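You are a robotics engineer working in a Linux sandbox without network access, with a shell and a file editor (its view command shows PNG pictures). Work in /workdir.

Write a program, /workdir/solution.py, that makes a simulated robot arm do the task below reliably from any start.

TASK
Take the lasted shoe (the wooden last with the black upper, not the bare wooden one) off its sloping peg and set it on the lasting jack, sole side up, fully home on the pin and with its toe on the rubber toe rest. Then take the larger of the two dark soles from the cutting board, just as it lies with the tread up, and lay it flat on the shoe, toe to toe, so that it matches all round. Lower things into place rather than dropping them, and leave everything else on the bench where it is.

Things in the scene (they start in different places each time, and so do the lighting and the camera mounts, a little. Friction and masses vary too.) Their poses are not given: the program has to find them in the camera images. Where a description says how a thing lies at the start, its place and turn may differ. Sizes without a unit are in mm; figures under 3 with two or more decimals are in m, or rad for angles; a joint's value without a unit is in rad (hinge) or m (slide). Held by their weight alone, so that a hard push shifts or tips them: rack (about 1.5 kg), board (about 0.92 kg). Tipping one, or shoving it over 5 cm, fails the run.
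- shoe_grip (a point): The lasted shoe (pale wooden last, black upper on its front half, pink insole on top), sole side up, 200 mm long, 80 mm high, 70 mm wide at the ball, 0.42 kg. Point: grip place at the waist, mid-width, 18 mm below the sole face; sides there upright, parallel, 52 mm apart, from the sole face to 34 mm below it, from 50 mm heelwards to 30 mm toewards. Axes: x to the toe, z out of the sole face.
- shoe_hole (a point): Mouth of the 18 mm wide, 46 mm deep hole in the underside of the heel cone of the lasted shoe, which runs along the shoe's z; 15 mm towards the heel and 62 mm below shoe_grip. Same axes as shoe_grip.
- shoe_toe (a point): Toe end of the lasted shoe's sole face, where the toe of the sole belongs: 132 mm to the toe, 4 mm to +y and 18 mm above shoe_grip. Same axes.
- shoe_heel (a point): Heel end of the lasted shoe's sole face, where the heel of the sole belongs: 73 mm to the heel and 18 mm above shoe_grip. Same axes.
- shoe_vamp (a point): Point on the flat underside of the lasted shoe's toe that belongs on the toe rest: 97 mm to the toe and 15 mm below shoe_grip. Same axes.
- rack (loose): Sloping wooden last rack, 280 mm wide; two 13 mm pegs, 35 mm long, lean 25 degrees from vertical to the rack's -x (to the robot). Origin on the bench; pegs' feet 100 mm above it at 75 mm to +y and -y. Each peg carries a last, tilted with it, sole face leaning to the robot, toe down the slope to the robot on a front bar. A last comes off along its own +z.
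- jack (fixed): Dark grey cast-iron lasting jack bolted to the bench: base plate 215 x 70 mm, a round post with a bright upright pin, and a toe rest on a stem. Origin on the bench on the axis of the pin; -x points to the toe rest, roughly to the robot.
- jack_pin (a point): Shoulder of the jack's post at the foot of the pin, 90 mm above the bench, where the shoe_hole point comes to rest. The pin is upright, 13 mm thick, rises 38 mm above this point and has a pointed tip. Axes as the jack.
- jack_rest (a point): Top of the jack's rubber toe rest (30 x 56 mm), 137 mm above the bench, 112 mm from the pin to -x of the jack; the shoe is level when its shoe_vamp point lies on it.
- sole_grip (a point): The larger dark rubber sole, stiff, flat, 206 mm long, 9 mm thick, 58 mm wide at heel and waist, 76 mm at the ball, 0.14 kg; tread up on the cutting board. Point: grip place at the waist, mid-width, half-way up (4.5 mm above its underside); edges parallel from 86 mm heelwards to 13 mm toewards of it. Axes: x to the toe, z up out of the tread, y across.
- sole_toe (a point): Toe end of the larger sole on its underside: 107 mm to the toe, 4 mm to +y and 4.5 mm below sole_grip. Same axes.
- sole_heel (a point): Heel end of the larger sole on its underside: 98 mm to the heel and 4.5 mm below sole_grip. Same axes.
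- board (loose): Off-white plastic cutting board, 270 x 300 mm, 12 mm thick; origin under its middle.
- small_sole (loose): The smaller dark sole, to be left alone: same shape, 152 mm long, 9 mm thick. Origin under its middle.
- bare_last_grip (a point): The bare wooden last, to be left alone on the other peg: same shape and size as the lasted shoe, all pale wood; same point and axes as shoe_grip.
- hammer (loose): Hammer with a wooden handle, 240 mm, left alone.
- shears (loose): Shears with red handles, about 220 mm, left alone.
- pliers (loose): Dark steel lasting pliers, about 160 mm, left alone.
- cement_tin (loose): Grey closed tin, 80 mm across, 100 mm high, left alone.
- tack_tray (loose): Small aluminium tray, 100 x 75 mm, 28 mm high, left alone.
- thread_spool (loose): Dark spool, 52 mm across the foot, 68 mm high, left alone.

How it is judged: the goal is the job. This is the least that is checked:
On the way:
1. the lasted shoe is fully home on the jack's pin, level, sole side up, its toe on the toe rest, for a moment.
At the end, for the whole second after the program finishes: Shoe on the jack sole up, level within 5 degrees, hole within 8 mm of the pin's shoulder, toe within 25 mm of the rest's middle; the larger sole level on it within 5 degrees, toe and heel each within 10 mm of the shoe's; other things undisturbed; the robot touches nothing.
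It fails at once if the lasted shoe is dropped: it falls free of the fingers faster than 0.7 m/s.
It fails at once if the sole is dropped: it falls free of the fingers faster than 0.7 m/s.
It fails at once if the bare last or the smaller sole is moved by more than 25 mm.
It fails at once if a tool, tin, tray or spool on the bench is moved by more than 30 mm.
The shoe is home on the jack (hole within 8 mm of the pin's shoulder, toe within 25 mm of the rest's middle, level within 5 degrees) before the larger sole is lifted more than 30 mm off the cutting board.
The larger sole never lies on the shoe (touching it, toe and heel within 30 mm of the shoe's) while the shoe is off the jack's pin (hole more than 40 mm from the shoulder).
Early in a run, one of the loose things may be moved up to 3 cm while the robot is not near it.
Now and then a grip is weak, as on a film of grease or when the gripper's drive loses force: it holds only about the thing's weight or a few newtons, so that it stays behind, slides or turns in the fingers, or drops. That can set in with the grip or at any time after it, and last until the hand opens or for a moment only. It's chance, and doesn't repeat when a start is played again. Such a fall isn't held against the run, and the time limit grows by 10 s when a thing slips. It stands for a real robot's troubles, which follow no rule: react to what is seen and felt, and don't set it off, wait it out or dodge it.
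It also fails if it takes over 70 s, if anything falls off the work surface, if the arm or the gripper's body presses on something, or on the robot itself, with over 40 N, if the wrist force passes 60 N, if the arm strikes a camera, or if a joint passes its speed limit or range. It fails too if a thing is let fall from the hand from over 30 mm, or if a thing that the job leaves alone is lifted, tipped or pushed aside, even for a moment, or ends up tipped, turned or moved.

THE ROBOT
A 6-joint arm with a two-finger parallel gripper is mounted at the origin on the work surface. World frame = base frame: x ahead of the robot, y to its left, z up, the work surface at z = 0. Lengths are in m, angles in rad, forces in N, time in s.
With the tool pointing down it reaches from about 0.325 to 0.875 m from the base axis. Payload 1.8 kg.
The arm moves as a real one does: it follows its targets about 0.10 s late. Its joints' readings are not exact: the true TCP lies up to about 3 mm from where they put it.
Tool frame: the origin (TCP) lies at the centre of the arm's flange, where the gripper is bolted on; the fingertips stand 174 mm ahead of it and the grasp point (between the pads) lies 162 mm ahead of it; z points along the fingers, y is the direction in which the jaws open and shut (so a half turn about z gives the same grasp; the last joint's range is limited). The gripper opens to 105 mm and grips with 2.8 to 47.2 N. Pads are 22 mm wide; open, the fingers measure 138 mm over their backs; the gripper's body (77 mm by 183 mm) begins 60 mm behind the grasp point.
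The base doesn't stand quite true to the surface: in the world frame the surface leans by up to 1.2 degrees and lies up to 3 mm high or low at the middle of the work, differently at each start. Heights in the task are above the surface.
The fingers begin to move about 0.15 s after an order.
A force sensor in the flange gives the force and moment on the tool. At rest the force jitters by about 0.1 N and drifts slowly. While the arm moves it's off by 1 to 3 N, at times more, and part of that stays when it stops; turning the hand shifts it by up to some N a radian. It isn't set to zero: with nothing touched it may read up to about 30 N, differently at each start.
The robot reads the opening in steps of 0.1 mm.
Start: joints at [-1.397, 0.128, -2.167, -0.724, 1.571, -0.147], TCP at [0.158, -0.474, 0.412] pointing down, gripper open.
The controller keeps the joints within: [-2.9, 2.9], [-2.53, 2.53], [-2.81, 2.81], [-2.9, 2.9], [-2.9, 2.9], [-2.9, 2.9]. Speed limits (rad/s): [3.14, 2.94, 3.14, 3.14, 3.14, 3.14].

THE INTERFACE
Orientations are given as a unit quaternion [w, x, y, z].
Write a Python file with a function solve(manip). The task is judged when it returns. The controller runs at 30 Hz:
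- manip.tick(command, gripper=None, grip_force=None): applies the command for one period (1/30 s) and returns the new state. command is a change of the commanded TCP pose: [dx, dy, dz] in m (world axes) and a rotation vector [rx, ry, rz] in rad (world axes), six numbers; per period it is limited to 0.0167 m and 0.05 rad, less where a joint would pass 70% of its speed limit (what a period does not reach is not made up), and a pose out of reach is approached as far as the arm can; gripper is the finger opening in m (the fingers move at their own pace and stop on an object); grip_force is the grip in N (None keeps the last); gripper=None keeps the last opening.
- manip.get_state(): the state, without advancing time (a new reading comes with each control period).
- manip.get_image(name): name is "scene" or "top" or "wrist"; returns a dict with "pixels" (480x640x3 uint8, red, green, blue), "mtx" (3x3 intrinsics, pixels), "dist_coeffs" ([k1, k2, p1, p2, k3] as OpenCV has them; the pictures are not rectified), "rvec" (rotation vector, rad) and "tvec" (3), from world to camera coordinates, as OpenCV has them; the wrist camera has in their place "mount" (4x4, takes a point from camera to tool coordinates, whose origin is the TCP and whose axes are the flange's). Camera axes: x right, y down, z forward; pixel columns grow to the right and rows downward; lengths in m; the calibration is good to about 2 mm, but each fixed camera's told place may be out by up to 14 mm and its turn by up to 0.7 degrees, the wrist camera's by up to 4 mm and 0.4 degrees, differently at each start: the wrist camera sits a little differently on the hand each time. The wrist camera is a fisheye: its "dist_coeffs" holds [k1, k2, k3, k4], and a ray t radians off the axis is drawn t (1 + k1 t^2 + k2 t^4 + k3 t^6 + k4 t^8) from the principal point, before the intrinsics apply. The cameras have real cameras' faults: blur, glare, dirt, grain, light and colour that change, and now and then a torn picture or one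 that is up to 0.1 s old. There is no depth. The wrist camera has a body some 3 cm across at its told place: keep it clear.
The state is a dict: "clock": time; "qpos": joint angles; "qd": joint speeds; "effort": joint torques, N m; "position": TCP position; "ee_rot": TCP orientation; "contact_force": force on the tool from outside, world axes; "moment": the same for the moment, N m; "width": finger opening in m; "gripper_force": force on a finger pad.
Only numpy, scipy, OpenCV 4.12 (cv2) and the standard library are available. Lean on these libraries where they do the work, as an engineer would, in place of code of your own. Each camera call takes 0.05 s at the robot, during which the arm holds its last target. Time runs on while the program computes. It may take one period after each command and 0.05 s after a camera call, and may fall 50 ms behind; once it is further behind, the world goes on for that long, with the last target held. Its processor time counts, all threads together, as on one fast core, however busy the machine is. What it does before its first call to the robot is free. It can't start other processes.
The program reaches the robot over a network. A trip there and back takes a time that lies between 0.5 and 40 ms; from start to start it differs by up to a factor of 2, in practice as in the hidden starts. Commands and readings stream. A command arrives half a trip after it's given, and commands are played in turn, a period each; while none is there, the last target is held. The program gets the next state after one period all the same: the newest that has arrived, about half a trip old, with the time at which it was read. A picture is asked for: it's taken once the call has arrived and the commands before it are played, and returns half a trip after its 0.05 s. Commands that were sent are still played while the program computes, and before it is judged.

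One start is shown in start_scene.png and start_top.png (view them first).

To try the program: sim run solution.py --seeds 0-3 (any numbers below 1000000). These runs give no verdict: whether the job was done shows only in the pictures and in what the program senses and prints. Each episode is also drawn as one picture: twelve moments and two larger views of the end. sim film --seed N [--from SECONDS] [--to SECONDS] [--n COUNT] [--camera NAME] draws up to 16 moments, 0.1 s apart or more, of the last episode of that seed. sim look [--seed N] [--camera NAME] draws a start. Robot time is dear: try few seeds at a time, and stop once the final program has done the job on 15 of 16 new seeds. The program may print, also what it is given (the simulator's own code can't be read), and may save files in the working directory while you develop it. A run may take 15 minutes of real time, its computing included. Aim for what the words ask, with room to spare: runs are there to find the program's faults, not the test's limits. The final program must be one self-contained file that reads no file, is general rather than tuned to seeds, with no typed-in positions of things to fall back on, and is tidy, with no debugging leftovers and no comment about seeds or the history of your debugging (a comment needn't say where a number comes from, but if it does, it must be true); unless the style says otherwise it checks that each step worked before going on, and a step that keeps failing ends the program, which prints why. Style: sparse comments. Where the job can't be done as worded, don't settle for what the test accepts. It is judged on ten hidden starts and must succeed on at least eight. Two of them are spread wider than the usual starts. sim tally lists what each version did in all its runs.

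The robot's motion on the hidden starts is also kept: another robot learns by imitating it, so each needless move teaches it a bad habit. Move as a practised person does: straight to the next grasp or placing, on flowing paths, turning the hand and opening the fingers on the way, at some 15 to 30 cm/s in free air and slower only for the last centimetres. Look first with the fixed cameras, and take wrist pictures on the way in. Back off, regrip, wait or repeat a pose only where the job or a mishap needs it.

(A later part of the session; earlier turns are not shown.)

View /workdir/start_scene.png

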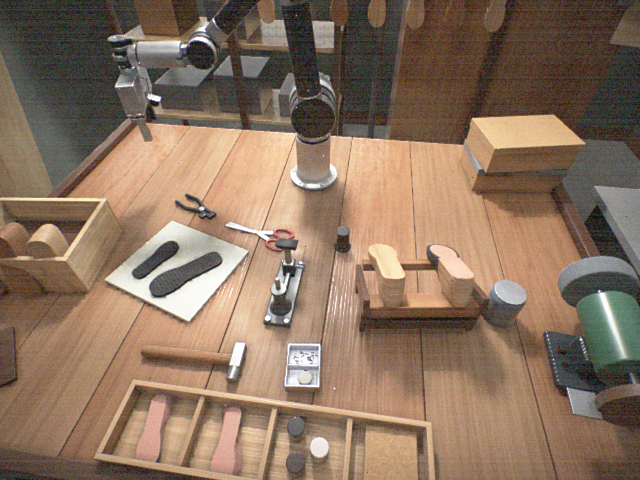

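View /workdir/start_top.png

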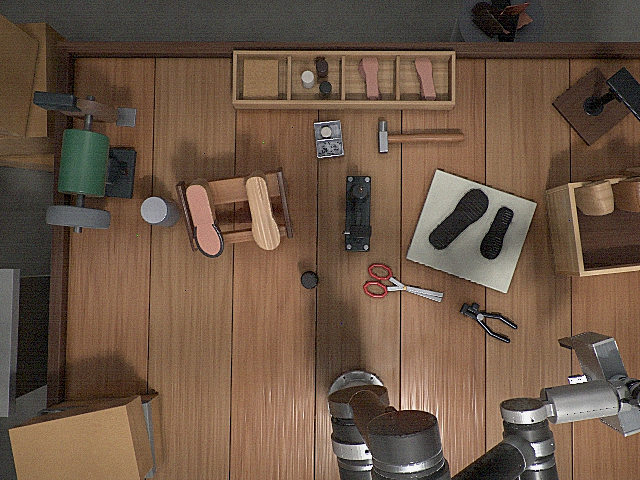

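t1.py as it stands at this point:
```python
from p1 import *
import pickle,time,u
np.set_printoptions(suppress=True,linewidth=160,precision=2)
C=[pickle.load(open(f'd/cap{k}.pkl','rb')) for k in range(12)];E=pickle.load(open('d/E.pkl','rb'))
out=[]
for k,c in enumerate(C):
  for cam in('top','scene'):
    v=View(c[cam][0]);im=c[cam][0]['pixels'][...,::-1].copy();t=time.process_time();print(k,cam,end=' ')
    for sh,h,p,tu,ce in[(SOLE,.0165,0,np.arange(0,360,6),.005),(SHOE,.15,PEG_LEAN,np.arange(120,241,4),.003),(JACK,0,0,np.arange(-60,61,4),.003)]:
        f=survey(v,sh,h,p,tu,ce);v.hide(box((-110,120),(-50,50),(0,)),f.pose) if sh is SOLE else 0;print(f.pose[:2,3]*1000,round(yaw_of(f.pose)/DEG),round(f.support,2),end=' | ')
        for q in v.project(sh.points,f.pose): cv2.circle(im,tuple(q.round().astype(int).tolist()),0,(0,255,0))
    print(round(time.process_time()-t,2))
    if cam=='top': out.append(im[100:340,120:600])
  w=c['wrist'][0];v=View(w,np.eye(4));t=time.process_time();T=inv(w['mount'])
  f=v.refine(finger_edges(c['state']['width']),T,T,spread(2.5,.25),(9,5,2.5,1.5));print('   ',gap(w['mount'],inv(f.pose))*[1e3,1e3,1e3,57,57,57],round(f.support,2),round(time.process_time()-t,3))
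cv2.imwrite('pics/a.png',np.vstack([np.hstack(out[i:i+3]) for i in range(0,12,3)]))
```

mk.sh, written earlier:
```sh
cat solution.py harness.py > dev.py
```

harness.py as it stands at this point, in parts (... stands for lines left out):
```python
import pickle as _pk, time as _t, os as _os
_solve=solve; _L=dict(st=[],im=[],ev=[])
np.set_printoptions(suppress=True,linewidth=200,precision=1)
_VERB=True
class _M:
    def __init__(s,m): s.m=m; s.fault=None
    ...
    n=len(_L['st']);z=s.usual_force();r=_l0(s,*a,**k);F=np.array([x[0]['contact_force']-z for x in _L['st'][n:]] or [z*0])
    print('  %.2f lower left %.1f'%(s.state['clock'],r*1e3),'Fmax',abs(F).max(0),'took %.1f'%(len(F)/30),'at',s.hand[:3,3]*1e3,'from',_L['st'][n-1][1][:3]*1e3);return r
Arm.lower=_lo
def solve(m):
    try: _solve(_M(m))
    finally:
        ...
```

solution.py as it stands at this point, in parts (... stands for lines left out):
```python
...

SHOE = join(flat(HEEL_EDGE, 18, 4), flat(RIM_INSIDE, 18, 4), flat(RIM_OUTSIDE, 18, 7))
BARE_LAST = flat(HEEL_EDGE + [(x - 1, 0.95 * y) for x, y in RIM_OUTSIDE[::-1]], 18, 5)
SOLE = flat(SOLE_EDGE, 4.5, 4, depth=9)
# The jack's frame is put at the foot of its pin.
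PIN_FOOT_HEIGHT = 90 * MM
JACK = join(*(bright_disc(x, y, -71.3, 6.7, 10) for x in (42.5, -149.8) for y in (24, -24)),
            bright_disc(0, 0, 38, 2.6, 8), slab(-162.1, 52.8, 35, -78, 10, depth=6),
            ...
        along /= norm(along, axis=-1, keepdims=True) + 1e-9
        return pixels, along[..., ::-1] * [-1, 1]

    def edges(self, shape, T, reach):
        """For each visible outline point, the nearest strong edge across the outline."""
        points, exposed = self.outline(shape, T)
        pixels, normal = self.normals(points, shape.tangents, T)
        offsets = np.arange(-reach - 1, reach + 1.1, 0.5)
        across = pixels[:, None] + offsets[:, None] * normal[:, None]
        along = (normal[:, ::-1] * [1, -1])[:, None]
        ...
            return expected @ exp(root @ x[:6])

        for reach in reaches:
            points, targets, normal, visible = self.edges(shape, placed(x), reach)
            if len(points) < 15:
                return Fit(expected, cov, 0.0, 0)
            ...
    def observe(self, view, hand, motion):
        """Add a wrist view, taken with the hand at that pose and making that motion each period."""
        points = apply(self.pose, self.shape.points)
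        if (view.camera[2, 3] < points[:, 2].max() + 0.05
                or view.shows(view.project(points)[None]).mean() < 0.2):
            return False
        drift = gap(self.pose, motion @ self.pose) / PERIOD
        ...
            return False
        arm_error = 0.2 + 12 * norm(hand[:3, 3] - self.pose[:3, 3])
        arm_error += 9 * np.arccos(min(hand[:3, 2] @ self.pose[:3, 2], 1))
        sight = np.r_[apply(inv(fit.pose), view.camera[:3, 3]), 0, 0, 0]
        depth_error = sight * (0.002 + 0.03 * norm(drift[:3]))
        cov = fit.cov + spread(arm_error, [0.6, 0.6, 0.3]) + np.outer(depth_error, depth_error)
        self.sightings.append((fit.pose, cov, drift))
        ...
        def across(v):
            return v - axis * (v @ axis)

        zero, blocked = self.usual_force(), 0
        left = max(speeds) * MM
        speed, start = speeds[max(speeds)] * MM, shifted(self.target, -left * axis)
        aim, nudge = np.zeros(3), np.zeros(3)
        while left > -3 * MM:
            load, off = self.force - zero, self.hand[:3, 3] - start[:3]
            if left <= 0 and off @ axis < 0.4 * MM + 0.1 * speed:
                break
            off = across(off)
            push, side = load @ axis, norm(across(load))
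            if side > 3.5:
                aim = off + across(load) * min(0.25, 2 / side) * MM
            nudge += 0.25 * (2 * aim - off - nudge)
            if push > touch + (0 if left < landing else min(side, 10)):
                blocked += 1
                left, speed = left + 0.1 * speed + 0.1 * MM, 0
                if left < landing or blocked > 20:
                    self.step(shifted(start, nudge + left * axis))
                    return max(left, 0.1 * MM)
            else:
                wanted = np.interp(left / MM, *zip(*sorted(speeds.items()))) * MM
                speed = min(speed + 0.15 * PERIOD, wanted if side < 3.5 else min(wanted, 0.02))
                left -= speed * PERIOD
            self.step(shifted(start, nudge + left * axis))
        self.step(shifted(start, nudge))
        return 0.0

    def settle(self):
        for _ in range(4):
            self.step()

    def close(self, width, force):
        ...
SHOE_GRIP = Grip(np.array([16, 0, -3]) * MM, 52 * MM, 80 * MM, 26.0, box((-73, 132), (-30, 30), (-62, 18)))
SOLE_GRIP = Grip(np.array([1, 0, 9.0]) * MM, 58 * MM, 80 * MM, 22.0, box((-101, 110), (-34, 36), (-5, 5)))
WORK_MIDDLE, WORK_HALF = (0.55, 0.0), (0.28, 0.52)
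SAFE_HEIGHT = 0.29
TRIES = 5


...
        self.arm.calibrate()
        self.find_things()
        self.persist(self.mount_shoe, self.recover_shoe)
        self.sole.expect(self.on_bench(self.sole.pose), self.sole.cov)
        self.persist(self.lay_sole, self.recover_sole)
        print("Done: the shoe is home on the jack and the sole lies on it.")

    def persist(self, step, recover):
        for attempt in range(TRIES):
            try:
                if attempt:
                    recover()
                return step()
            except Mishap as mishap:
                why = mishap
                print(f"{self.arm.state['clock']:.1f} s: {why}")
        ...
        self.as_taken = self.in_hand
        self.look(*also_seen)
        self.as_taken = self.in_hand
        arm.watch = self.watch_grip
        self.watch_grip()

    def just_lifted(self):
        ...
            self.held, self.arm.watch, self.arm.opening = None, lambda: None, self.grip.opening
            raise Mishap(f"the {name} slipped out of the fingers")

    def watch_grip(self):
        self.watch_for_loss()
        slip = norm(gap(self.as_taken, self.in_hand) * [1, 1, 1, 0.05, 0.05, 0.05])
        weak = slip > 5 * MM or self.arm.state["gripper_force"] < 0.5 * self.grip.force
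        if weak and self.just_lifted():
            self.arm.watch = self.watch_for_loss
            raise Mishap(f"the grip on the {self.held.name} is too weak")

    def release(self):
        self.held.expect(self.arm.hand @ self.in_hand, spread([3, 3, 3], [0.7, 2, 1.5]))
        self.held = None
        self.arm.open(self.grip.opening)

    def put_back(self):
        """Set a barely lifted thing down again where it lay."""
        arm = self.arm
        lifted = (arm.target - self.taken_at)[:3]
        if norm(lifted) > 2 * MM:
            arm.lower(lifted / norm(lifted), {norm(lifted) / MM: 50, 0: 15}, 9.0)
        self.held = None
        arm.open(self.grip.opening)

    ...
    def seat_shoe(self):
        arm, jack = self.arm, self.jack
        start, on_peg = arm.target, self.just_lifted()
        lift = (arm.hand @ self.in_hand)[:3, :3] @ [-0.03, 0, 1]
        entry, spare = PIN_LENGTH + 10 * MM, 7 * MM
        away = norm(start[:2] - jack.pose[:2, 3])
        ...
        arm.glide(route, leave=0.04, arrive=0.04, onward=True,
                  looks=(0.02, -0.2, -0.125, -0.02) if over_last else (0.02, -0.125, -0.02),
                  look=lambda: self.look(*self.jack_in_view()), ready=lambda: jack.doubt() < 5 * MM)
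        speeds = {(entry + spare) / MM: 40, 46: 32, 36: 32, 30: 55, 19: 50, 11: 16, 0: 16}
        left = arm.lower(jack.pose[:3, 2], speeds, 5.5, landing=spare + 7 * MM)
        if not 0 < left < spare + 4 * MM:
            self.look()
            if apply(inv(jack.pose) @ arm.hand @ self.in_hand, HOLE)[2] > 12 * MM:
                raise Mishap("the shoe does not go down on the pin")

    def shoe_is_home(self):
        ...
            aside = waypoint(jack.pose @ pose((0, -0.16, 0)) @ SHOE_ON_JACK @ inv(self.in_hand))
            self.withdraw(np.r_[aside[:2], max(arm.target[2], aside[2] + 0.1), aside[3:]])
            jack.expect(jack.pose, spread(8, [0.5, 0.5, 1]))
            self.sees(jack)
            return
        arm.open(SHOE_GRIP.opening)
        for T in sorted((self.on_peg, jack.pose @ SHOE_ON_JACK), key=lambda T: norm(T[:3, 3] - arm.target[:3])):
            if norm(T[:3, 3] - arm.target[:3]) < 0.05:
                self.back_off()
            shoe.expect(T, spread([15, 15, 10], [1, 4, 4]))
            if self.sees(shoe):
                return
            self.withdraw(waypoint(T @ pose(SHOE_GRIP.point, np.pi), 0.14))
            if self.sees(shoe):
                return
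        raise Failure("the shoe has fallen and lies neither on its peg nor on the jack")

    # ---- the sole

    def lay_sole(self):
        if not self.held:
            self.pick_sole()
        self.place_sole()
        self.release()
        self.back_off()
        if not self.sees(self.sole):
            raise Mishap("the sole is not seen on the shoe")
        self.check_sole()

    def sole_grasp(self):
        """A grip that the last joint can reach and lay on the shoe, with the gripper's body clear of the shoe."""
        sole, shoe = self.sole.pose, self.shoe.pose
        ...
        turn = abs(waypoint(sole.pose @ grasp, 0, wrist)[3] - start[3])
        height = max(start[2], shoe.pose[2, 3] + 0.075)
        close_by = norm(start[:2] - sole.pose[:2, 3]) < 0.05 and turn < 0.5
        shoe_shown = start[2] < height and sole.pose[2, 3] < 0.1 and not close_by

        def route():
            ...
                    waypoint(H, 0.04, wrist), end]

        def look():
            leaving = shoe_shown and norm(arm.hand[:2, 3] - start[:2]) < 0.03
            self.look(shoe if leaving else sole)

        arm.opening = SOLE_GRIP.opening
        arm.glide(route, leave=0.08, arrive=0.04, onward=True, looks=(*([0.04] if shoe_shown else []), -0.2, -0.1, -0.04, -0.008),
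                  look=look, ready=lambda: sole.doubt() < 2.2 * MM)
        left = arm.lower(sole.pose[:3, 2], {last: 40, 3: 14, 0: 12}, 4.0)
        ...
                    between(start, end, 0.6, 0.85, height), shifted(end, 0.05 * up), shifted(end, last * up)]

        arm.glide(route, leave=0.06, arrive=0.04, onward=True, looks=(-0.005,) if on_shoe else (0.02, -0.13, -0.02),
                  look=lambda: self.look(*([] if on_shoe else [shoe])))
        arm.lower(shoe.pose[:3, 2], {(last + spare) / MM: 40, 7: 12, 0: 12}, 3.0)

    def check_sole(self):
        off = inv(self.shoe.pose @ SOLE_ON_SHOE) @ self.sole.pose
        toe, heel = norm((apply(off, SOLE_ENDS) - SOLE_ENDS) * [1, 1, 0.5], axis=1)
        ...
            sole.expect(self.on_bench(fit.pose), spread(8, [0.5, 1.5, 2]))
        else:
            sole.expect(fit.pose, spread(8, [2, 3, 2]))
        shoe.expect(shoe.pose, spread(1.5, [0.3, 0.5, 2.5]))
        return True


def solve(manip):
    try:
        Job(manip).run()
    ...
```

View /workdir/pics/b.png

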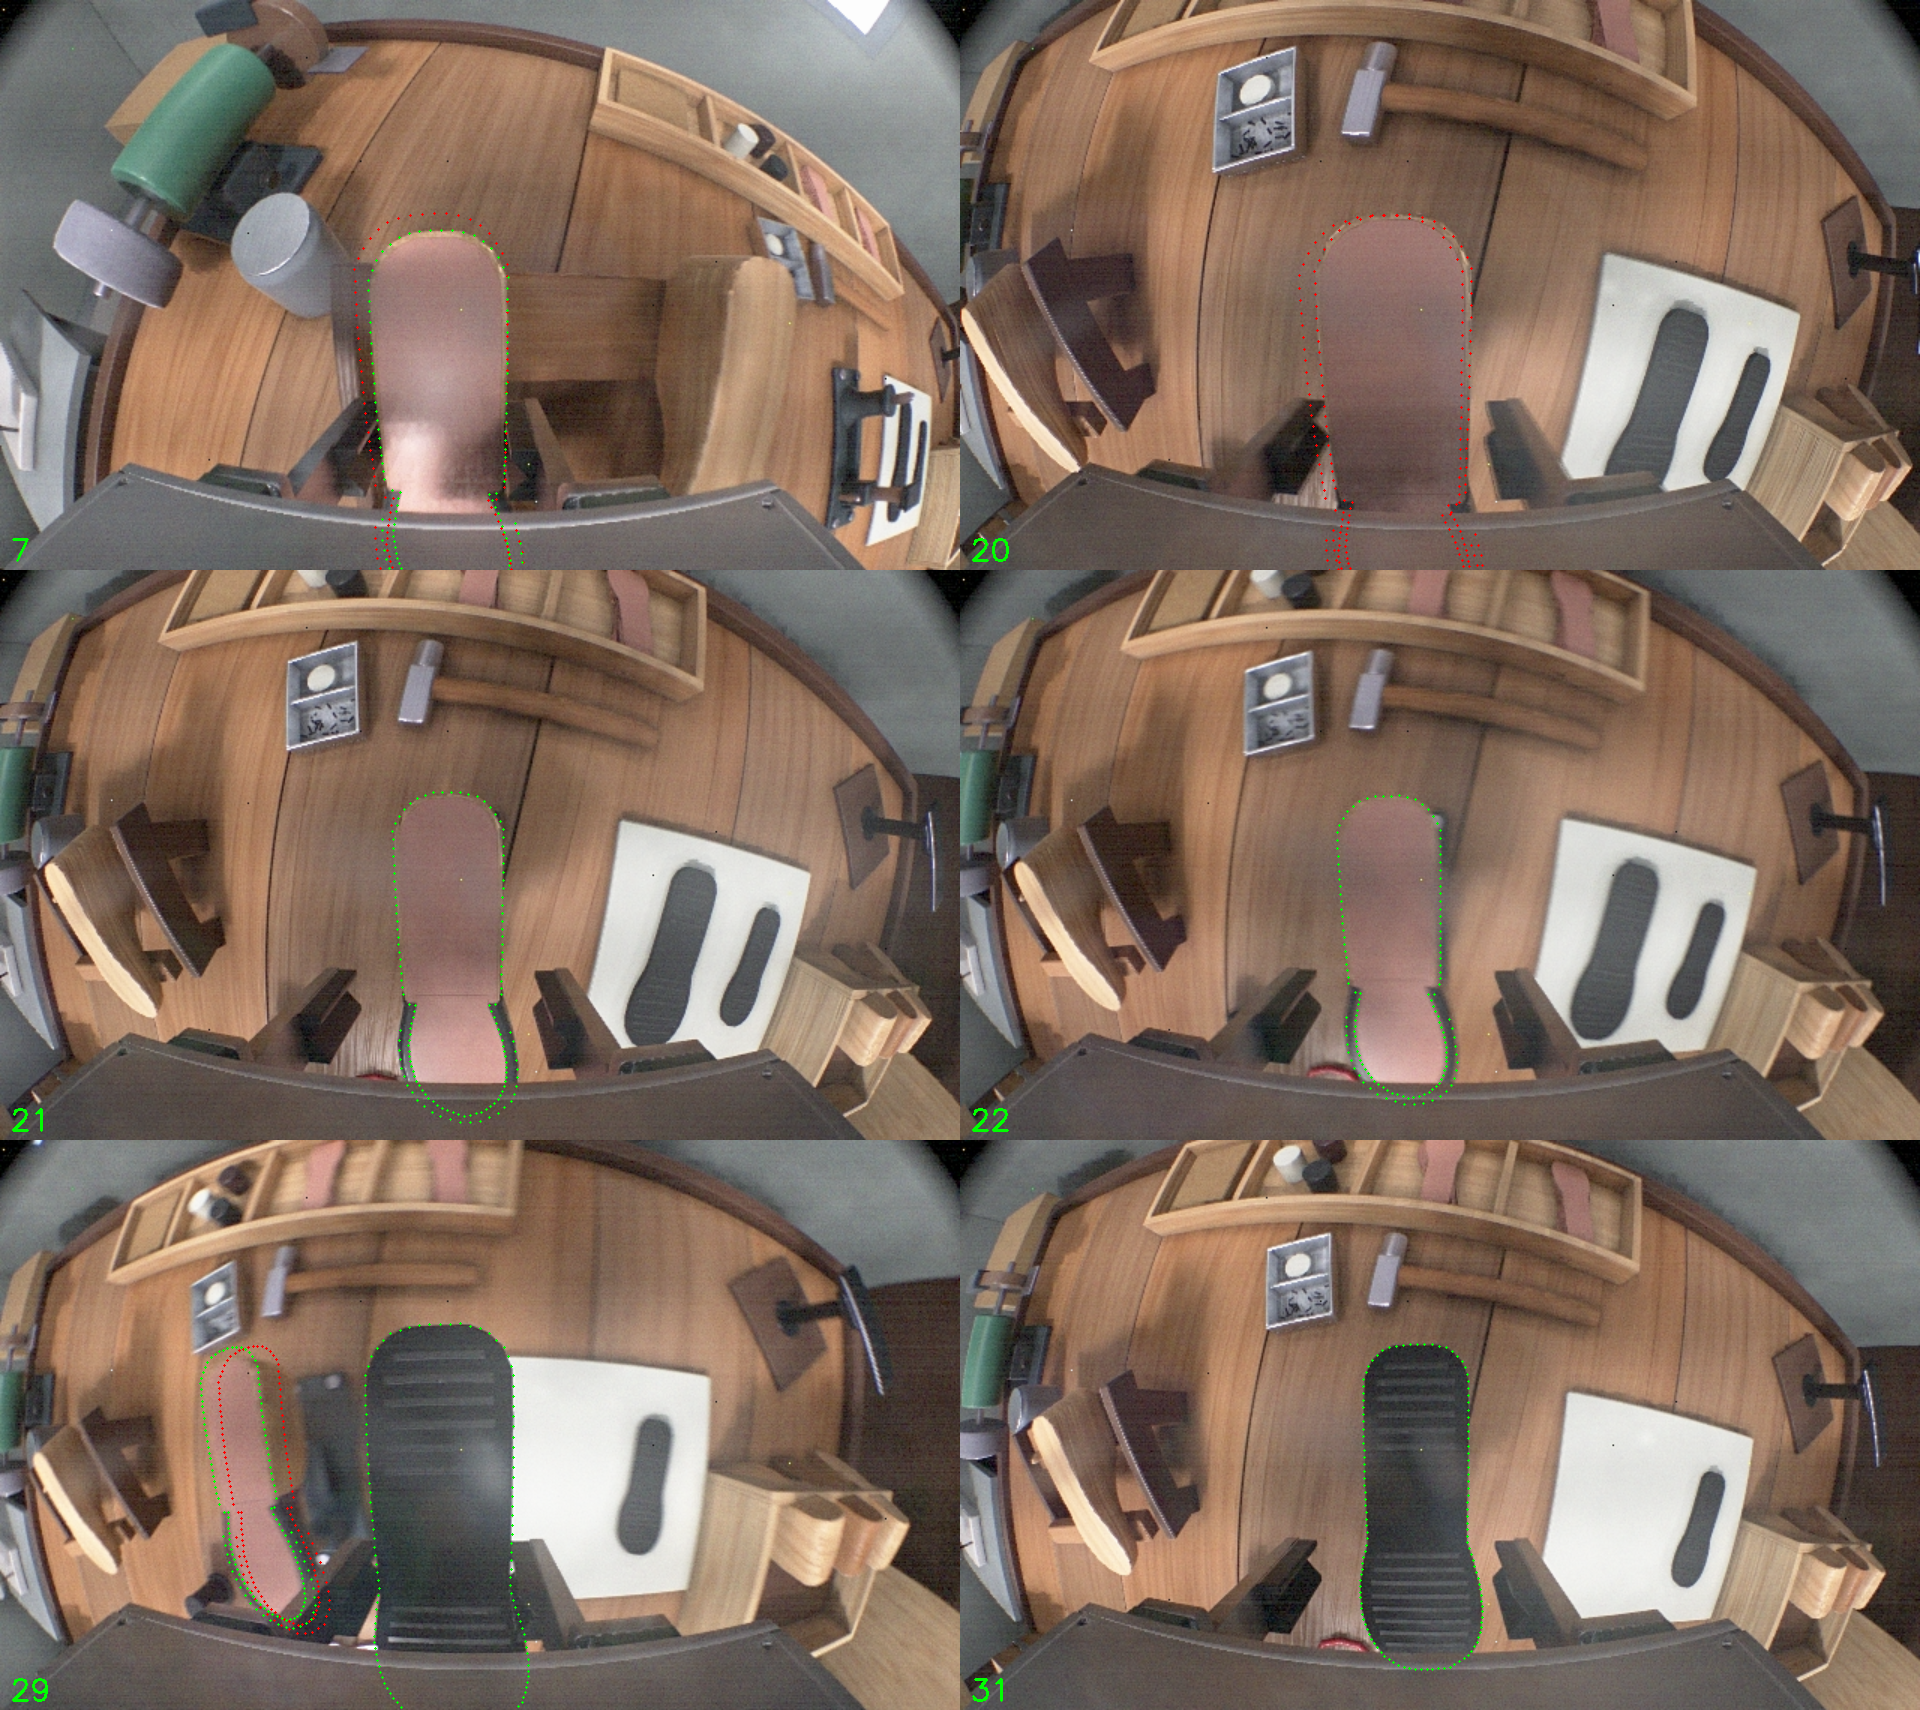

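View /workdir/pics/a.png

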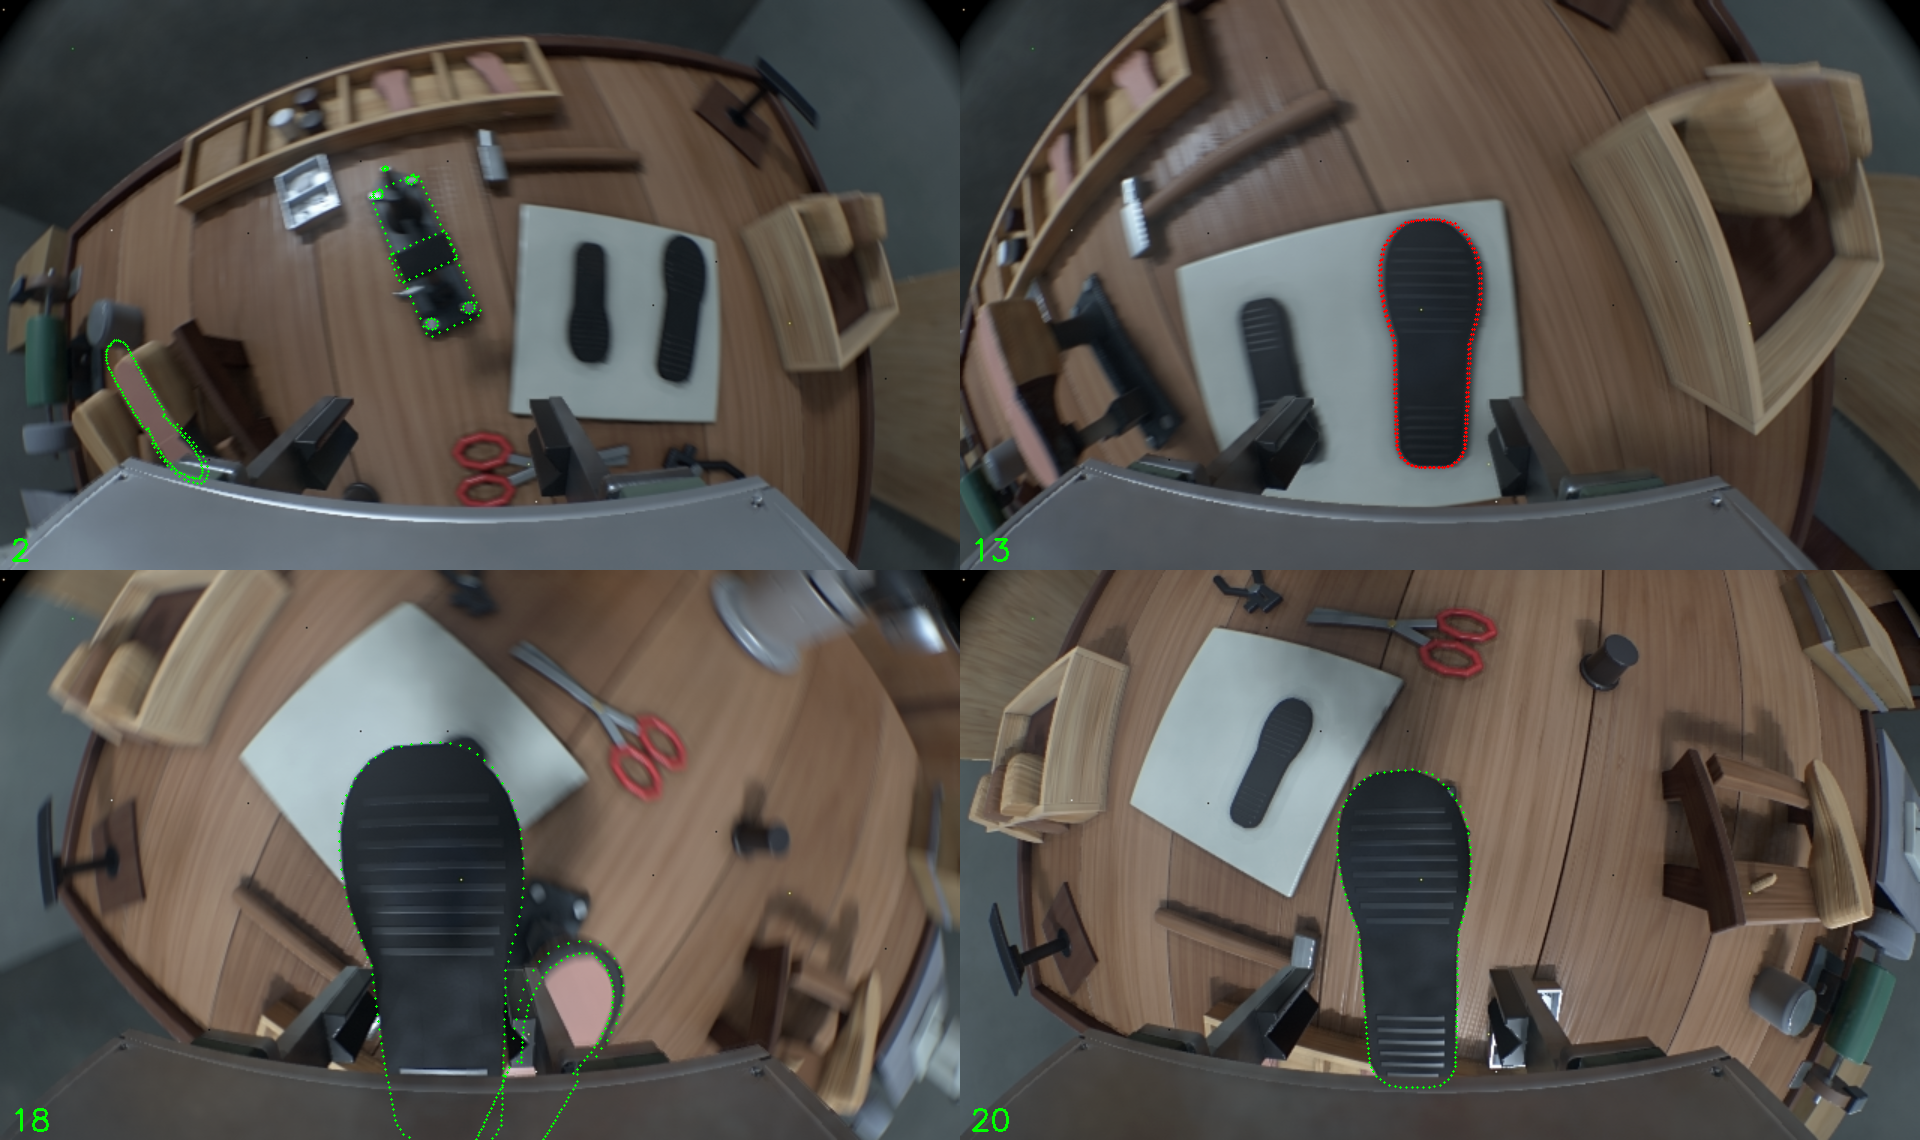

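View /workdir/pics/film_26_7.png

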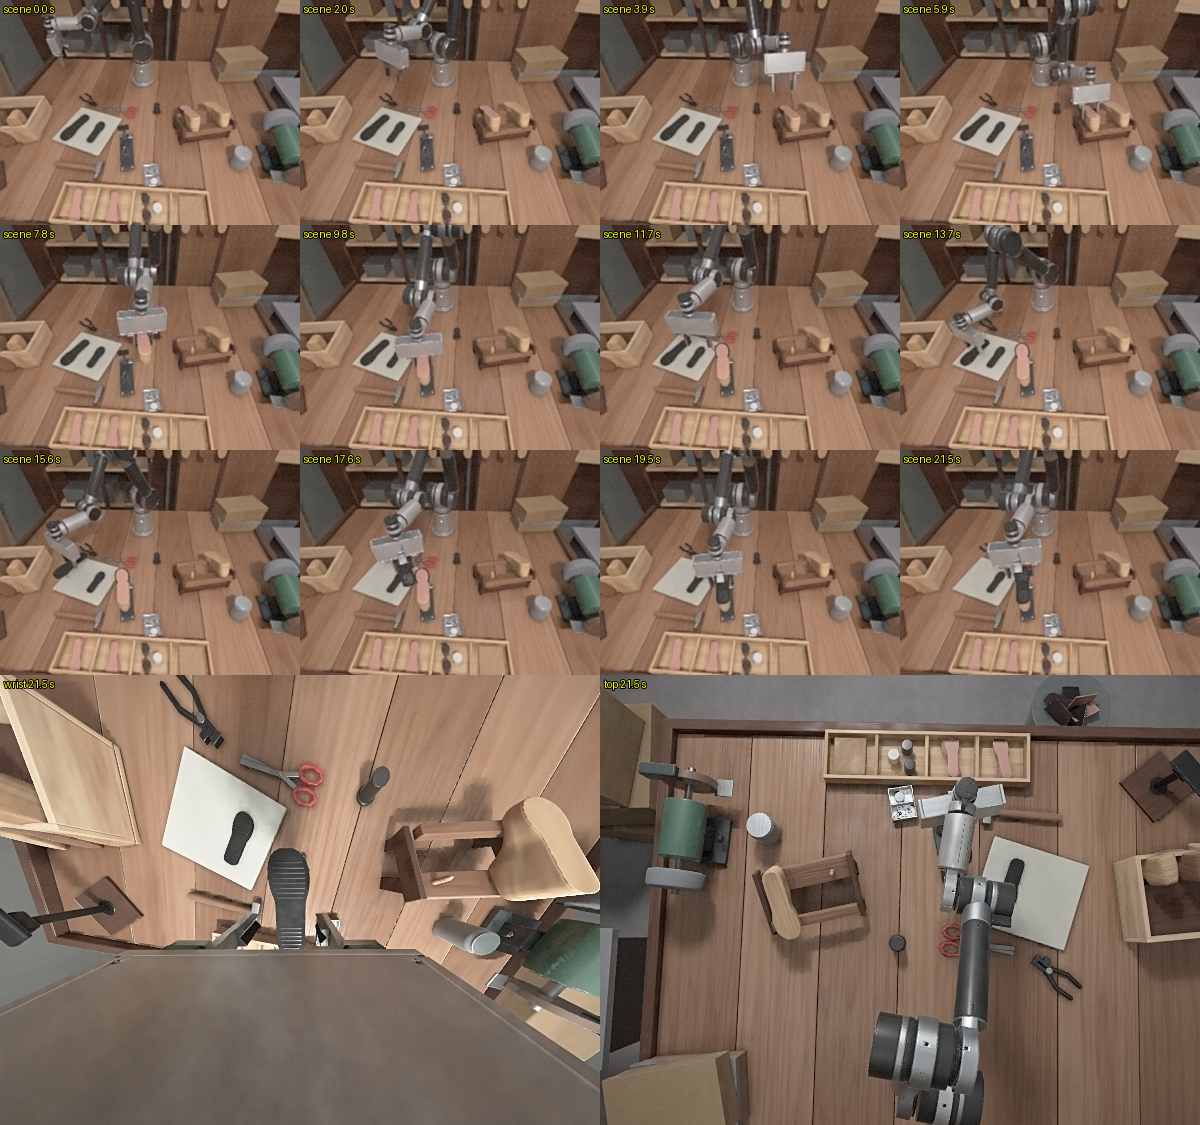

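```bash
cd /workdir; python3 - <<'E'
s=open('solution.py').read()
def rep(a,b):
    global s
    assert a in s,a
    s=s.replace(a,b)
def block(a,b,new):
    global s
    i=s.index(a);j=s.index(b,i);s=s[:i]+new+s[j:]
rep("def edges(self, shape, T, reach):","def edges(self, shape, T, bleed, reach):")
rep("        offsets = np.arange(-reach - 1","        pixels = pixels + bleed * normal\n        offsets = np.arange(-reach - 1")
rep("self.edges(shape, placed(x), reach)","self.edges(shape, placed(x), x[6], reach)")
rep("""        if (view.camera[2, 3] < points[:, 2].max() + 0.05
""","""        sight = apply(inv(self.pose), view.camera[:3, 3])
        if (view.camera[2, 3] < points[:, 2].max() + 0.05 or sight[2] < 0.5 * norm(sight)
""")
rep("""        sight = np.r_[apply(inv(fit.pose), view.camera[:3, 3]), 0, 0, 0]
        depth_error = sight * (0.002""","""        depth_error = np.r_[sight, 0, 0, 0] * (0.002""")
block("        zero, blocked = self","    def settle(",'''        zero, blocked = self.usual_force(), 0
        left = max(speeds) * MM
        speed, start = speeds[max(speeds)] * MM, shifted(self.target, -left * axis)
        aim, nudge = np.zeros(3), np.zeros(3)
        while left > -3 * MM:
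            load, off = self.force - zero, self.hand[:3, 3] - start[:3]
            height, push, side = off @ axis, load @ axis, norm(across(load))
            if left <= 0 and height < 0.4 * MM + 0.1 * speed:
                break
            if side > 3.5:
                aim = across(off) + across(load) * min(0.25, 2 / side) * MM
            elif norm(load) < 2 and height > landing:
                zero = zero + 0.1 * load
            nudge += 0.25 * (2 * aim - across(off) - nudge)
            if push > touch + (0 if height < landing else 2 + min(side, 8)):
                blocked, left, speed = blocked + 1, height, 0
                if height < landing or blocked > 20:
                    self.step(shifted(start, nudge + left * axis))
                    return max(left, 0.1 * MM)
            else:
                wanted = np.interp(left / MM, *zip(*sorted(speeds.items()))) * MM
                if side > 3.5 or push > 0.6 * touch:
                    wanted = min(wanted, 0.008 if height < landing else 0.02)
                speed = min(speed + 0.15 * PERIOD, wanted)
                left -= speed * PERIOD
            self.step(shifted(start, nudge + left * axis))
        self.step(shifted(start, nudge))
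        return 0.0

''')
rep("lift = (arm.hand @ self.in_hand)[:3, :3] @ [-0.03, 0, 1]","lift = (arm.hand @ self.in_hand)[:3, 2]")
rep("19: 50, 11: 16, 0: 16}","19: 50, 11: 14, 0: 14}")
rep("speeds, 5.5, landing=spare + 7 * MM)","speeds, 4.2, landing=spare + 6 * MM)")
rep("""            if apply(inv(jack.pose) @ arm.hand @ self.in_hand, HOLE)[2] > 12 * MM:
""","""            if norm(apply(inv(jack.pose) @ arm.hand @ self.in_hand, HOLE)) > 13 * MM:
""")
rep("arm.lower(shoe.pose[:3, 2], {(last + spare) / MM: 40, 7: 12, 0: 12}, 3.0)","arm.lower(shoe.pose[:3, 2], {(last + spare) / MM: 40, 7: 12, 0: 12}, 2.5, landing=spare + 4 * MM)")
rep("""        self.sole.expect(self.on_bench(self.sole.pose), self.sole.cov)
""","""        self.shoe.expect(self.on_bench(self.shoe.pose), spread([1.5, 1.5, 2], [0.3, 0.3, 0.6]))
        self.sole.expect(self.on_bench(self.sole.pose), self.sole.cov)
""")
rep("shoe_shown = start[2] < height and sole.pose[2, 3] < 0.1 and not close_by","on_jack = norm(start[:3] - shoe.pose[:3, 3]) < 0.04")
rep("leaving = shoe_shown and","leaving = on_jack and");rep("[0.04] if shoe_shown","[0.04] if on_jack")
rep("look=lambda: self.look(*([] if on_shoe else [shoe])))","look=lambda: self.look(*([] if on_shoe or shoe.doubt() < 2.5 * MM else [shoe])))")
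rep("shoe.expect(shoe.pose, spread(1.5, [0.3, 0.5, 2.5]))","shoe.expect(shoe.pose, spread(3, [0.3, 0.3, 3]))")
block("    def watch_grip(","    def release(",'''    def watch_grip(self):
        """Give up a poor grip while the thing can still be put back; later, tighten it and look."""
        arm = self.arm
        self.watch_for_loss()
        slid = norm(gap(self.as_taken, self.in_hand) * [1, 1, 1, 0.05, 0.05, 0.05]) > 5 * MM
        slack = arm.state["gripper_force"] < 0.7 * self.grip.force
        shifted_in_jaws = abs(arm.width - self.held_width) > 0.7 * MM
        if (slid or slack) and self.just_lifted():
            arm.watch = self.watch_for_loss
            raise Mishap(f"the grip on the {self.held.name} is too weak")
        if slid or slack or shifted_in_jaws:
            arm.squeeze = FULL_FORCE
        if shifted_in_jaws:
            self.held_width = arm.width
            self.look_due = arm.state["clock"] + 0.2
        if arm.state["clock"] > self.look_due:
            self.look_due = np.inf
            self.look()

''')
rep("        arm.watch = self.watch_grip\n","        self.held_width, self.look_due = arm.width, np.inf\n        arm.watch = self.watch_grip\n")
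rep("SAFE_HEIGHT = 0.29","SAFE_HEIGHT = 0.29\nFULL_FORCE = 47.0")
# recoveries may find the step already done
rep("""                if attempt:
                    recover()
                return step()
""","""                if not (attempt and recover()):
                    step()
                return
""")
rep("""    def persist(self, step, recover):
""","""    def persist(self, step, recover):
        \"\"\"Run a step, recovering after each mishap; recover() may find that the step is done after all.\"\"\"
""")
rep("""            self.sees(jack)
            return
""","""            self.sees(jack)
            return False
""")
block("            if self.sees(shoe):\n                return\n            self.withdraw","        raise Failure(\"the shoe has",'''            if not self.sees(shoe):
                self.withdraw(waypoint(T @ pose(SHOE_GRIP.point, np.pi), 0.14))
                self.sees(shoe)
            if shoe.sightings:
                return T is not self.on_peg and self.shoe_is_home()
''')
block("    def lay_sole(","    def sole_grasp(",'''    def lay_sole(self):
        if not self.held:
            self.pick_sole()
        self.place_sole()
        self.release()
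        self.back_off()
        if not (self.sees(self.sole) and self.sole_matches()):
            raise Mishap("the sole does not match the shoe")

''')
block("    def check_sole(","def solve(",'''    def sole_matches(self):
        off = inv(self.shoe.pose @ SOLE_ON_SHOE) @ self.sole.pose
        toe, heel = norm((apply(off, SOLE_ENDS) - SOLE_ENDS) * [1, 1, 0.5], axis=1)
        print(f"Sole: toe {toe / MM:.1f} mm and heel {heel / MM:.1f} mm from the shoe's, "
              f"tilt {tilt_of(off) / DEG:.1f} deg")
        return max(toe, heel) < 5 * MM and tilt_of(off) < 4 * DEG

    def recover_sole(self):
        arm, shoe, sole = self.arm, self.shoe, self.sole
        if self.held and self.just_lifted():
            self.put_back()
        if self.held:
            self.withdraw(np.r_[arm.target[:2], max(arm.target[2], shoe.pose[2, 3] + 0.085), arm.target[3:]])
            return False
        arm.open(SOLE_GRIP.opening)
        for T in (sole.pose, shoe.pose @ SOLE_ON_SHOE):
            if norm(arm.target[:2] - T[:2, 3]) < 0.07 and arm.target[2] < T[2, 3] + 0.13:
                if arm.target[2] < T[2, 3] + 0.05:
                    self.back_off()
                sole.expect(self.on_bench(T), spread([10, 10, 4], [0.5, 1.5, 4]))
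                if self.sees(sole):
                    return sole.pose[2, 3] > shoe.pose[2, 3] and self.sole_matches()
        lost_at = arm.target
        for back in (0.05, 0.15):
            self.withdraw(waypoint(pose((max(lost_at[0] - back, 0.38), lost_at[1], SAFE_HEIGHT))))
            if self.search_sole():
                return False
        raise Failure("the sole has fallen and is not seen lying flat within reach")

    def search_sole(self):
        arm, shoe, sole = self.arm, self.shoe, self.sole
        view, hand, _ = arm.picture()
        view.hide_fingers(hand @ FLANGE, arm.width)
        turns, loose = np.arange(0, 360, 6), spread([10, 10, 12], [2, 5, 5])
        places = [(pose((*apply(hand, np.array([0.05, 0, 0]))[:2], 0.012)), 0.28),
                  (pose((shoe.pose @ SOLE_ON_SHOE)[:3, 3]), 0.07)]
        fit = max((survey(view, SOLE, guess, half, turns, 4 * MM, loose) for guess, half in places),
                  key=lambda fit: fit.count)
        if fit.support < 0.6 or fit.count < 0.45 * len(SOLE.points):
            return False
        if view.match(SOLE_FLIPPED, fit.pose, 8 * MM, [-3, 0, 3], loose).count > 1.15 * fit.count:
            raise Failure("the sole has fallen with its tread down")
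        if tilt_of(fit.pose) < 3 * DEG:
            sole.expect(self.on_bench(fit.pose), spread(8, [0.5, 1.5, 2]))
        else:
            sole.expect(fit.pose, spread(8, [2, 3, 2]))
        shoe.expect(shoe.pose, spread(3, [0.3, 0.3, 3]))
        return True


''')
rep("SOLE = flat(SOLE_EDGE, 4.5, 4, depth=9)\n","SOLE = flat(SOLE_EDGE, 4.5, 4, depth=9)\nSOLE_FLIPPED = flat([(x, -y) for x, y in SOLE_EDGE[::-1]], 4.5, 4, depth=9)\n")
open('solution.py','w').write(s)
h=open('harness.py').read()
h=h.replace("_VERB=True","_VERB=False")
h=h.replace("def solve(m):","""_wg=Job.watch_grip
def _w(s):
    q=s.arm.squeeze
    try: _wg(s)
    finally:
        if q!=s.arm.squeeze: print('  %.2f TIGHTEN'%s.arm.state['clock'],s.arm.width,s.arm.state['gripper_force'])
Job.watch_grip=_w
def solve(m):""")
open('harness.py','w').write(h)
E
export OMP_NUM_THREADS=1; for f in weakshoe weaksole turnshoe dropsole; do python3 mock.py 0 2 $f & done; wait; python3 t1.py | grep top; sh mk.sh; sim run dev.py --seeds 13-18
```

```text
0 near 23.4s [-0.  0. -1. -0.  0. -0.] q6 2.28 step 0.010 0.044 {} ['14.7 s: the grip on the sole is too weak']
1 near 29.7s [ 0.  0. -1.  0.  0.  0.] q6 2.88 step 0.009 0.047 {} ['13.4 s: the grip on the sole is too weak', '22.6 s: the sole does not match the shoe']
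0 near 27.3s [-0.  0. -1. -0.  0. -0.] q6 2.28 step 0.010 0.046 {} ['16.2 s: the sole slipped out of the fingers']
1 near 25.9s [ 0.  0. -1.  0.  0.  0.] q6 2.00 step 0.009 0.046 {} ['14.9 s: the sole slipped out of the fingers']
0 near 23.1s [-0.  0. -1.  0.  0.  0.] q6 2.28 step 0.010 0.044 {} ['5.3 s: the grip on the shoe is too weak']
1 near 29.4s [ 0.  0. -1. -0.  0. -0.] q6 2.88 step 0.009 0.047 {} ['5.5 s: the grip on the shoe is too weak', '22.4 s: the sole does not match the shoe']
0 near 20.5s [-0.  0. -1.  0. -0.  0.] q6 2.28 step 0.009 0.044 {} []
1 near 26.8s [-0.  0. -1.  0. -0. -0.] q6 2.87 step 0.010 0.047 {} ['19.8 s: the sole does not match the shoe']
0 top [ 521.91 -206.86] 172 1.0 | [555.77 287.86] -179 0.94 | [685.21 124.19] 18 0.85 | 0.37
1 top [ 540.66 -288.4 ] 176 0.98 | [490.6  288.13] 178 0.93 | [626.03 -11.46] 0 0.93 | 0.35
2 top [ 577.64 -194.13] -171 1.0 | [591.64 257.87] -160 0.74 | [531.31  57.11] 34 0.97 | 0.43
3 top [ 588.71 -271.82] -175 0.97 | [570.08 313.94] -162 0.92 | [547.05 -35.9 ] 28 0.93 | 0.37
4 top [ 585.43 -190.89] -176 1.0 | [601.66 307.5 ] -177 0.91 | [573.12  12.67] 6 0.9 | 0.37
5 top [ 518.13 -245.56] -165 0.99 | [485.56 421.89] -155 0.94 | [668.2  110.69] 36 0.87 | 0.35
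6 top [ 559.79 -322.21] -177 1.0 | [474.76 404.61] -162 0.7 | [597.12 -84.1 ] 13 0.95 | 0.43
7 top [ 497.49 -350.63] -26 1.0 | [498.97 298.04] -166 0.85 | [691.54 -12.04] 12 0.95 | 0.36
8 top [ 520.98 -297.46] -19 1.0 | [561.14 228.61] -151 0.86 | [550.24 -84.37] 8 0.89 | 0.38
9 top [ 503.34 -376.41] -15 1.0 | [558.32 227.43] -154 0.94 | [548.98 -32.79] -1 0.95 | 0.36
10 top [ 473.67 -392.47] 9 1.0 | [439.96 320.15] -173 0.89 | [522.38 -60.3 ] -3 0.95 | 0.36
11 top [ 504.3  -211.94] 176 1.0 | [596.63 325.33] 166 0.73 | [634.54 -47.  ] 4 0.91 | 0.26
seed 13: ran (23.64 s, 0.44 s of it while the program computed)
  peaks (forces smoothed over 0.04 s; joint_speed as a share of its limit): {'wrist_N': 12.15, 'joint_speed': 0.44}
  printed:
      5.58 lower left 0.0 Fmax [0.8 0.9 0.7] took 0.5 at [574.7 300.3 141.3] from [568.7 300.5 154.1]
      10.79 lower left 4.7 Fmax [ 6.9  2.4 16. ] took 1.9 at [521.6 -33.5 147.9] from [521.1 -33.3 198.3]
    Shoe: hole 0.8 mm beside and -3.5 mm above the pin's foot, tilt 0.2 deg, turn -0.5 deg
      16.02 lower left 0.0 Fmax [0.7 0.6 0.5] took 0.8 at [ 534.8 -297.9   24.2] from [ 533.8 -296.8   34.9]
      21.17 lower left 5.5 Fmax [3.9 0.9 8.1] took 0.8 at [512.6 -36.2 182.6] from [512.2 -36.2 195.2]
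    Sole: toe 1.3 mm and heel 1.1 mm from the shoe's, tilt 0.1 deg
    Done: the shoe is home on the jack and the sole lies on it.
    log 832071 inway True q6 [-28.3 135.1]
seed 14: ran (21.44 s, 0.35 s of it while the program computed)
  peaks (forces smoothed over 0.04 s; joint_speed as a share of its limit): {'wrist_N': 8.88, 'joint_speed': 0.58}
  printed:
      5.74 lower left 0.0 Fmax [0.7 0.8 0.9] took 0.5 at [424.4 381.6 139.8] from [418.7 379.  152.3]
      11.22 lower left 3.7 Fmax [1.8 0.9 6.5] took 1.9 at [536.6   7.7 151.1] from [535.3   8.1 202.4]
    Shoe: hole 2.1 mm beside and -3.8 mm above the pin's foot, tilt 1.1 deg, turn -0.2 deg
      15.07 lower left 0.0 Fmax [0.8 0.8 0.7] took 0.7 at [ 609.6 -317.8   29.3] from [ 608.8 -318.    40.2]
      18.98 lower left 6.6 Fmax [4.8 0.8 8.8] took 0.7 at [526.6   9.5 183.5] from [525.8   9.7 194.9]
    Sole: toe 1.6 mm and heel 1.9 mm from the shoe's, tilt 0.3 deg
    Done: the shoe is home on the jack and the sole lies on it.
    log 398734 inway True q6 [-61.9  18.1]
seed 15: ran (20.22 s, 0.33 s of it while the program computed)
  peaks (forces smoothed over 0.04 s; joint_speed as a share of its limit): {'wrist_N': 10.28, 'joint_speed': 0.47}
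  printed:
      5.27 lower left 0.0 Fmax [0.5 0.8 0.9] took 0.5 at [593.4 251.2 141. ] from [587.  251.3 153.7]
      9.92 lower left 5.1 Fmax [ 3.1  3.1 11. ] took 1.9 at [505.    1.9 144.9] from [504.3   2.  195. ]
    Shoe: hole 0.9 mm beside and -2.0 mm above the pin's foot, tilt 0.3 deg, turn -0.3 deg
      13.72 lower left 0.0 Fmax [0.6 0.9 0.6] took 0.7 at [ 627.4 -316.1   17.6] from [ 627.  -315.8   28.5]
      17.73 lower left 4.9 Fmax [3.3 0.9 7.8] took 0.9 at [495.3   0.3 179.5] from [494.6   0.2 192.6]
    Sole: toe 0.8 mm and heel 1.1 mm from the shoe's, tilt 0.3 deg
    Done: the shoe is home on the jack and the sole lies on it.
    log 981313 inway False q6 [-34.3   9.7]
seed 16: ran (20.42 s, 0.53 s of it while the program computed)
  peaks (forces smoothed over 0.04 s; joint_speed as a share of its limit): {'wrist_N': 9.3, 'joint_speed': 0.52}
  printed:
      5.58 lower left 0.0 Fmax [0.4 0.5 0.9] took 0.5 at [458.  309.9 141.9] from [452.2 308.3 154.8]
      10.22 lower left 9.4 Fmax [1.5 2.2 7.2] took 1.6 at [571.4  18.7 157.3] from [570.5  18.8 203. ]
    Shoe: hole 4.5 mm beside and -1.5 mm above the pin's foot, tilt 0.2 deg, turn -0.0 deg
      14.16 lower left 0.0 Fmax [0.5 0.4 0.6] took 0.8 at [ 579.9 -299.4   29.8] from [ 578.3 -299.    40.8]
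      17.97 lower left 6.9 Fmax [1.6 1.6 3.9] took 0.7 at [566.7  15.5 186.2] from [566.2  15.5 197.5]
    Sole: toe 1.4 mm and heel 1.2 mm from the shoe's, tilt 0.5 deg
    Done: the shoe is home on the jack and the sole lies on it.
    log 567893 inway False q6 [-47.5   7.7]
seed 17: ran (21.55 s, 0.48 s of it while the program computed)
  peaks (forces smoothed over 0.04 s; joint_speed as a share of its limit): {'wrist_N': 8.02, 'joint_speed': 0.58}
  printed:
      5.33 lower left 0.0 Fmax [0.7 0.6 0.9] took 0.5 at [550.7 213.9 144.1] from [544.7 212.2 156.6]
      10.11 lower left 3.9 Fmax [3.8 5.6 9.8] took 2.1 at [532.  -17.3 147.8] from [529.4 -14.9 199. ]
    Shoe: hole 3.6 mm beside and -3.4 mm above the pin's foot, tilt 0.4 deg, turn -0.2 deg
      14.20 lower left 0.0 Fmax [0.5 0.6 0.8] took 0.7 at [ 432.8 -404.9   21. ] from [ 433.1 -404.2   32.2]
      19.07 lower left 6.2 Fmax [4.  0.6 8.3] took 0.8 at [523.5 -22.8 184.9] from [523.1 -22.8 196.8]
    Sole: toe 1.0 mm and heel 1.1 mm from the shoe's, tilt 0.1 deg
    Done: the shoe is home on the jack and the sole lies on it.
    log 124176 inway False q6 [-41.7 138. ]
seed 18: ran (21.45 s, 0.38 s of it while the program computed)
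  peaks (forces smoothed over 0.04 s; joint_speed as a share of its limit): {'wrist_N': 10.66, 'joint_speed': 0.41}
  printed:
      5.54 lower left 0.0 Fmax [0.8 0.6 0.5] took 0.5 at [539.8 302.5 145.8] from [533.9 302.4 158.1]
      10.72 lower left 3.5 Fmax [ 5.5  3.2 14.8] took 2.0 at [599.1 -63.7 152.7] from [597.9 -63.2 204.3]
    Shoe: hole 1.9 mm beside and -2.9 mm above the pin's foot, tilt 0.8 deg, turn -0.1 deg
      14.57 lower left 0.0 Fmax [2.2 2.5 4.2] took 0.7 at [ 507.2 -406.2   25.3] from [ 506.7 -405.6   36.1]
      19.05 lower left 8.1 Fmax [ 4.3  0.7 10.8] took 1.3 at [588.5 -65.3 185.3] from [587.4 -65.1 195.2]
    Sole: toe 2.3 mm and heel 2.5 mm from the shoe's, tilt 0.2 deg
    Done: the shoe is home on the jack and the sole lies on it.
    log 032301 inway False q6 [-63.5  19.4]
seed 13 drawn, picture: /workdir/pics/film_32_13.png
seed 14 drawn, picture: /workdir/pics/film_32_14.png
seed 15 drawn, picture: /workdir/pics/film_32_15.png
seed 16 drawn, picture: /workdir/pics/film_32_16.png
seed 17 drawn, picture: /workdir/pics/film_32_17.png
seed 18 drawn, picture: /workdir/pics/film_32_18.png
6 run
```

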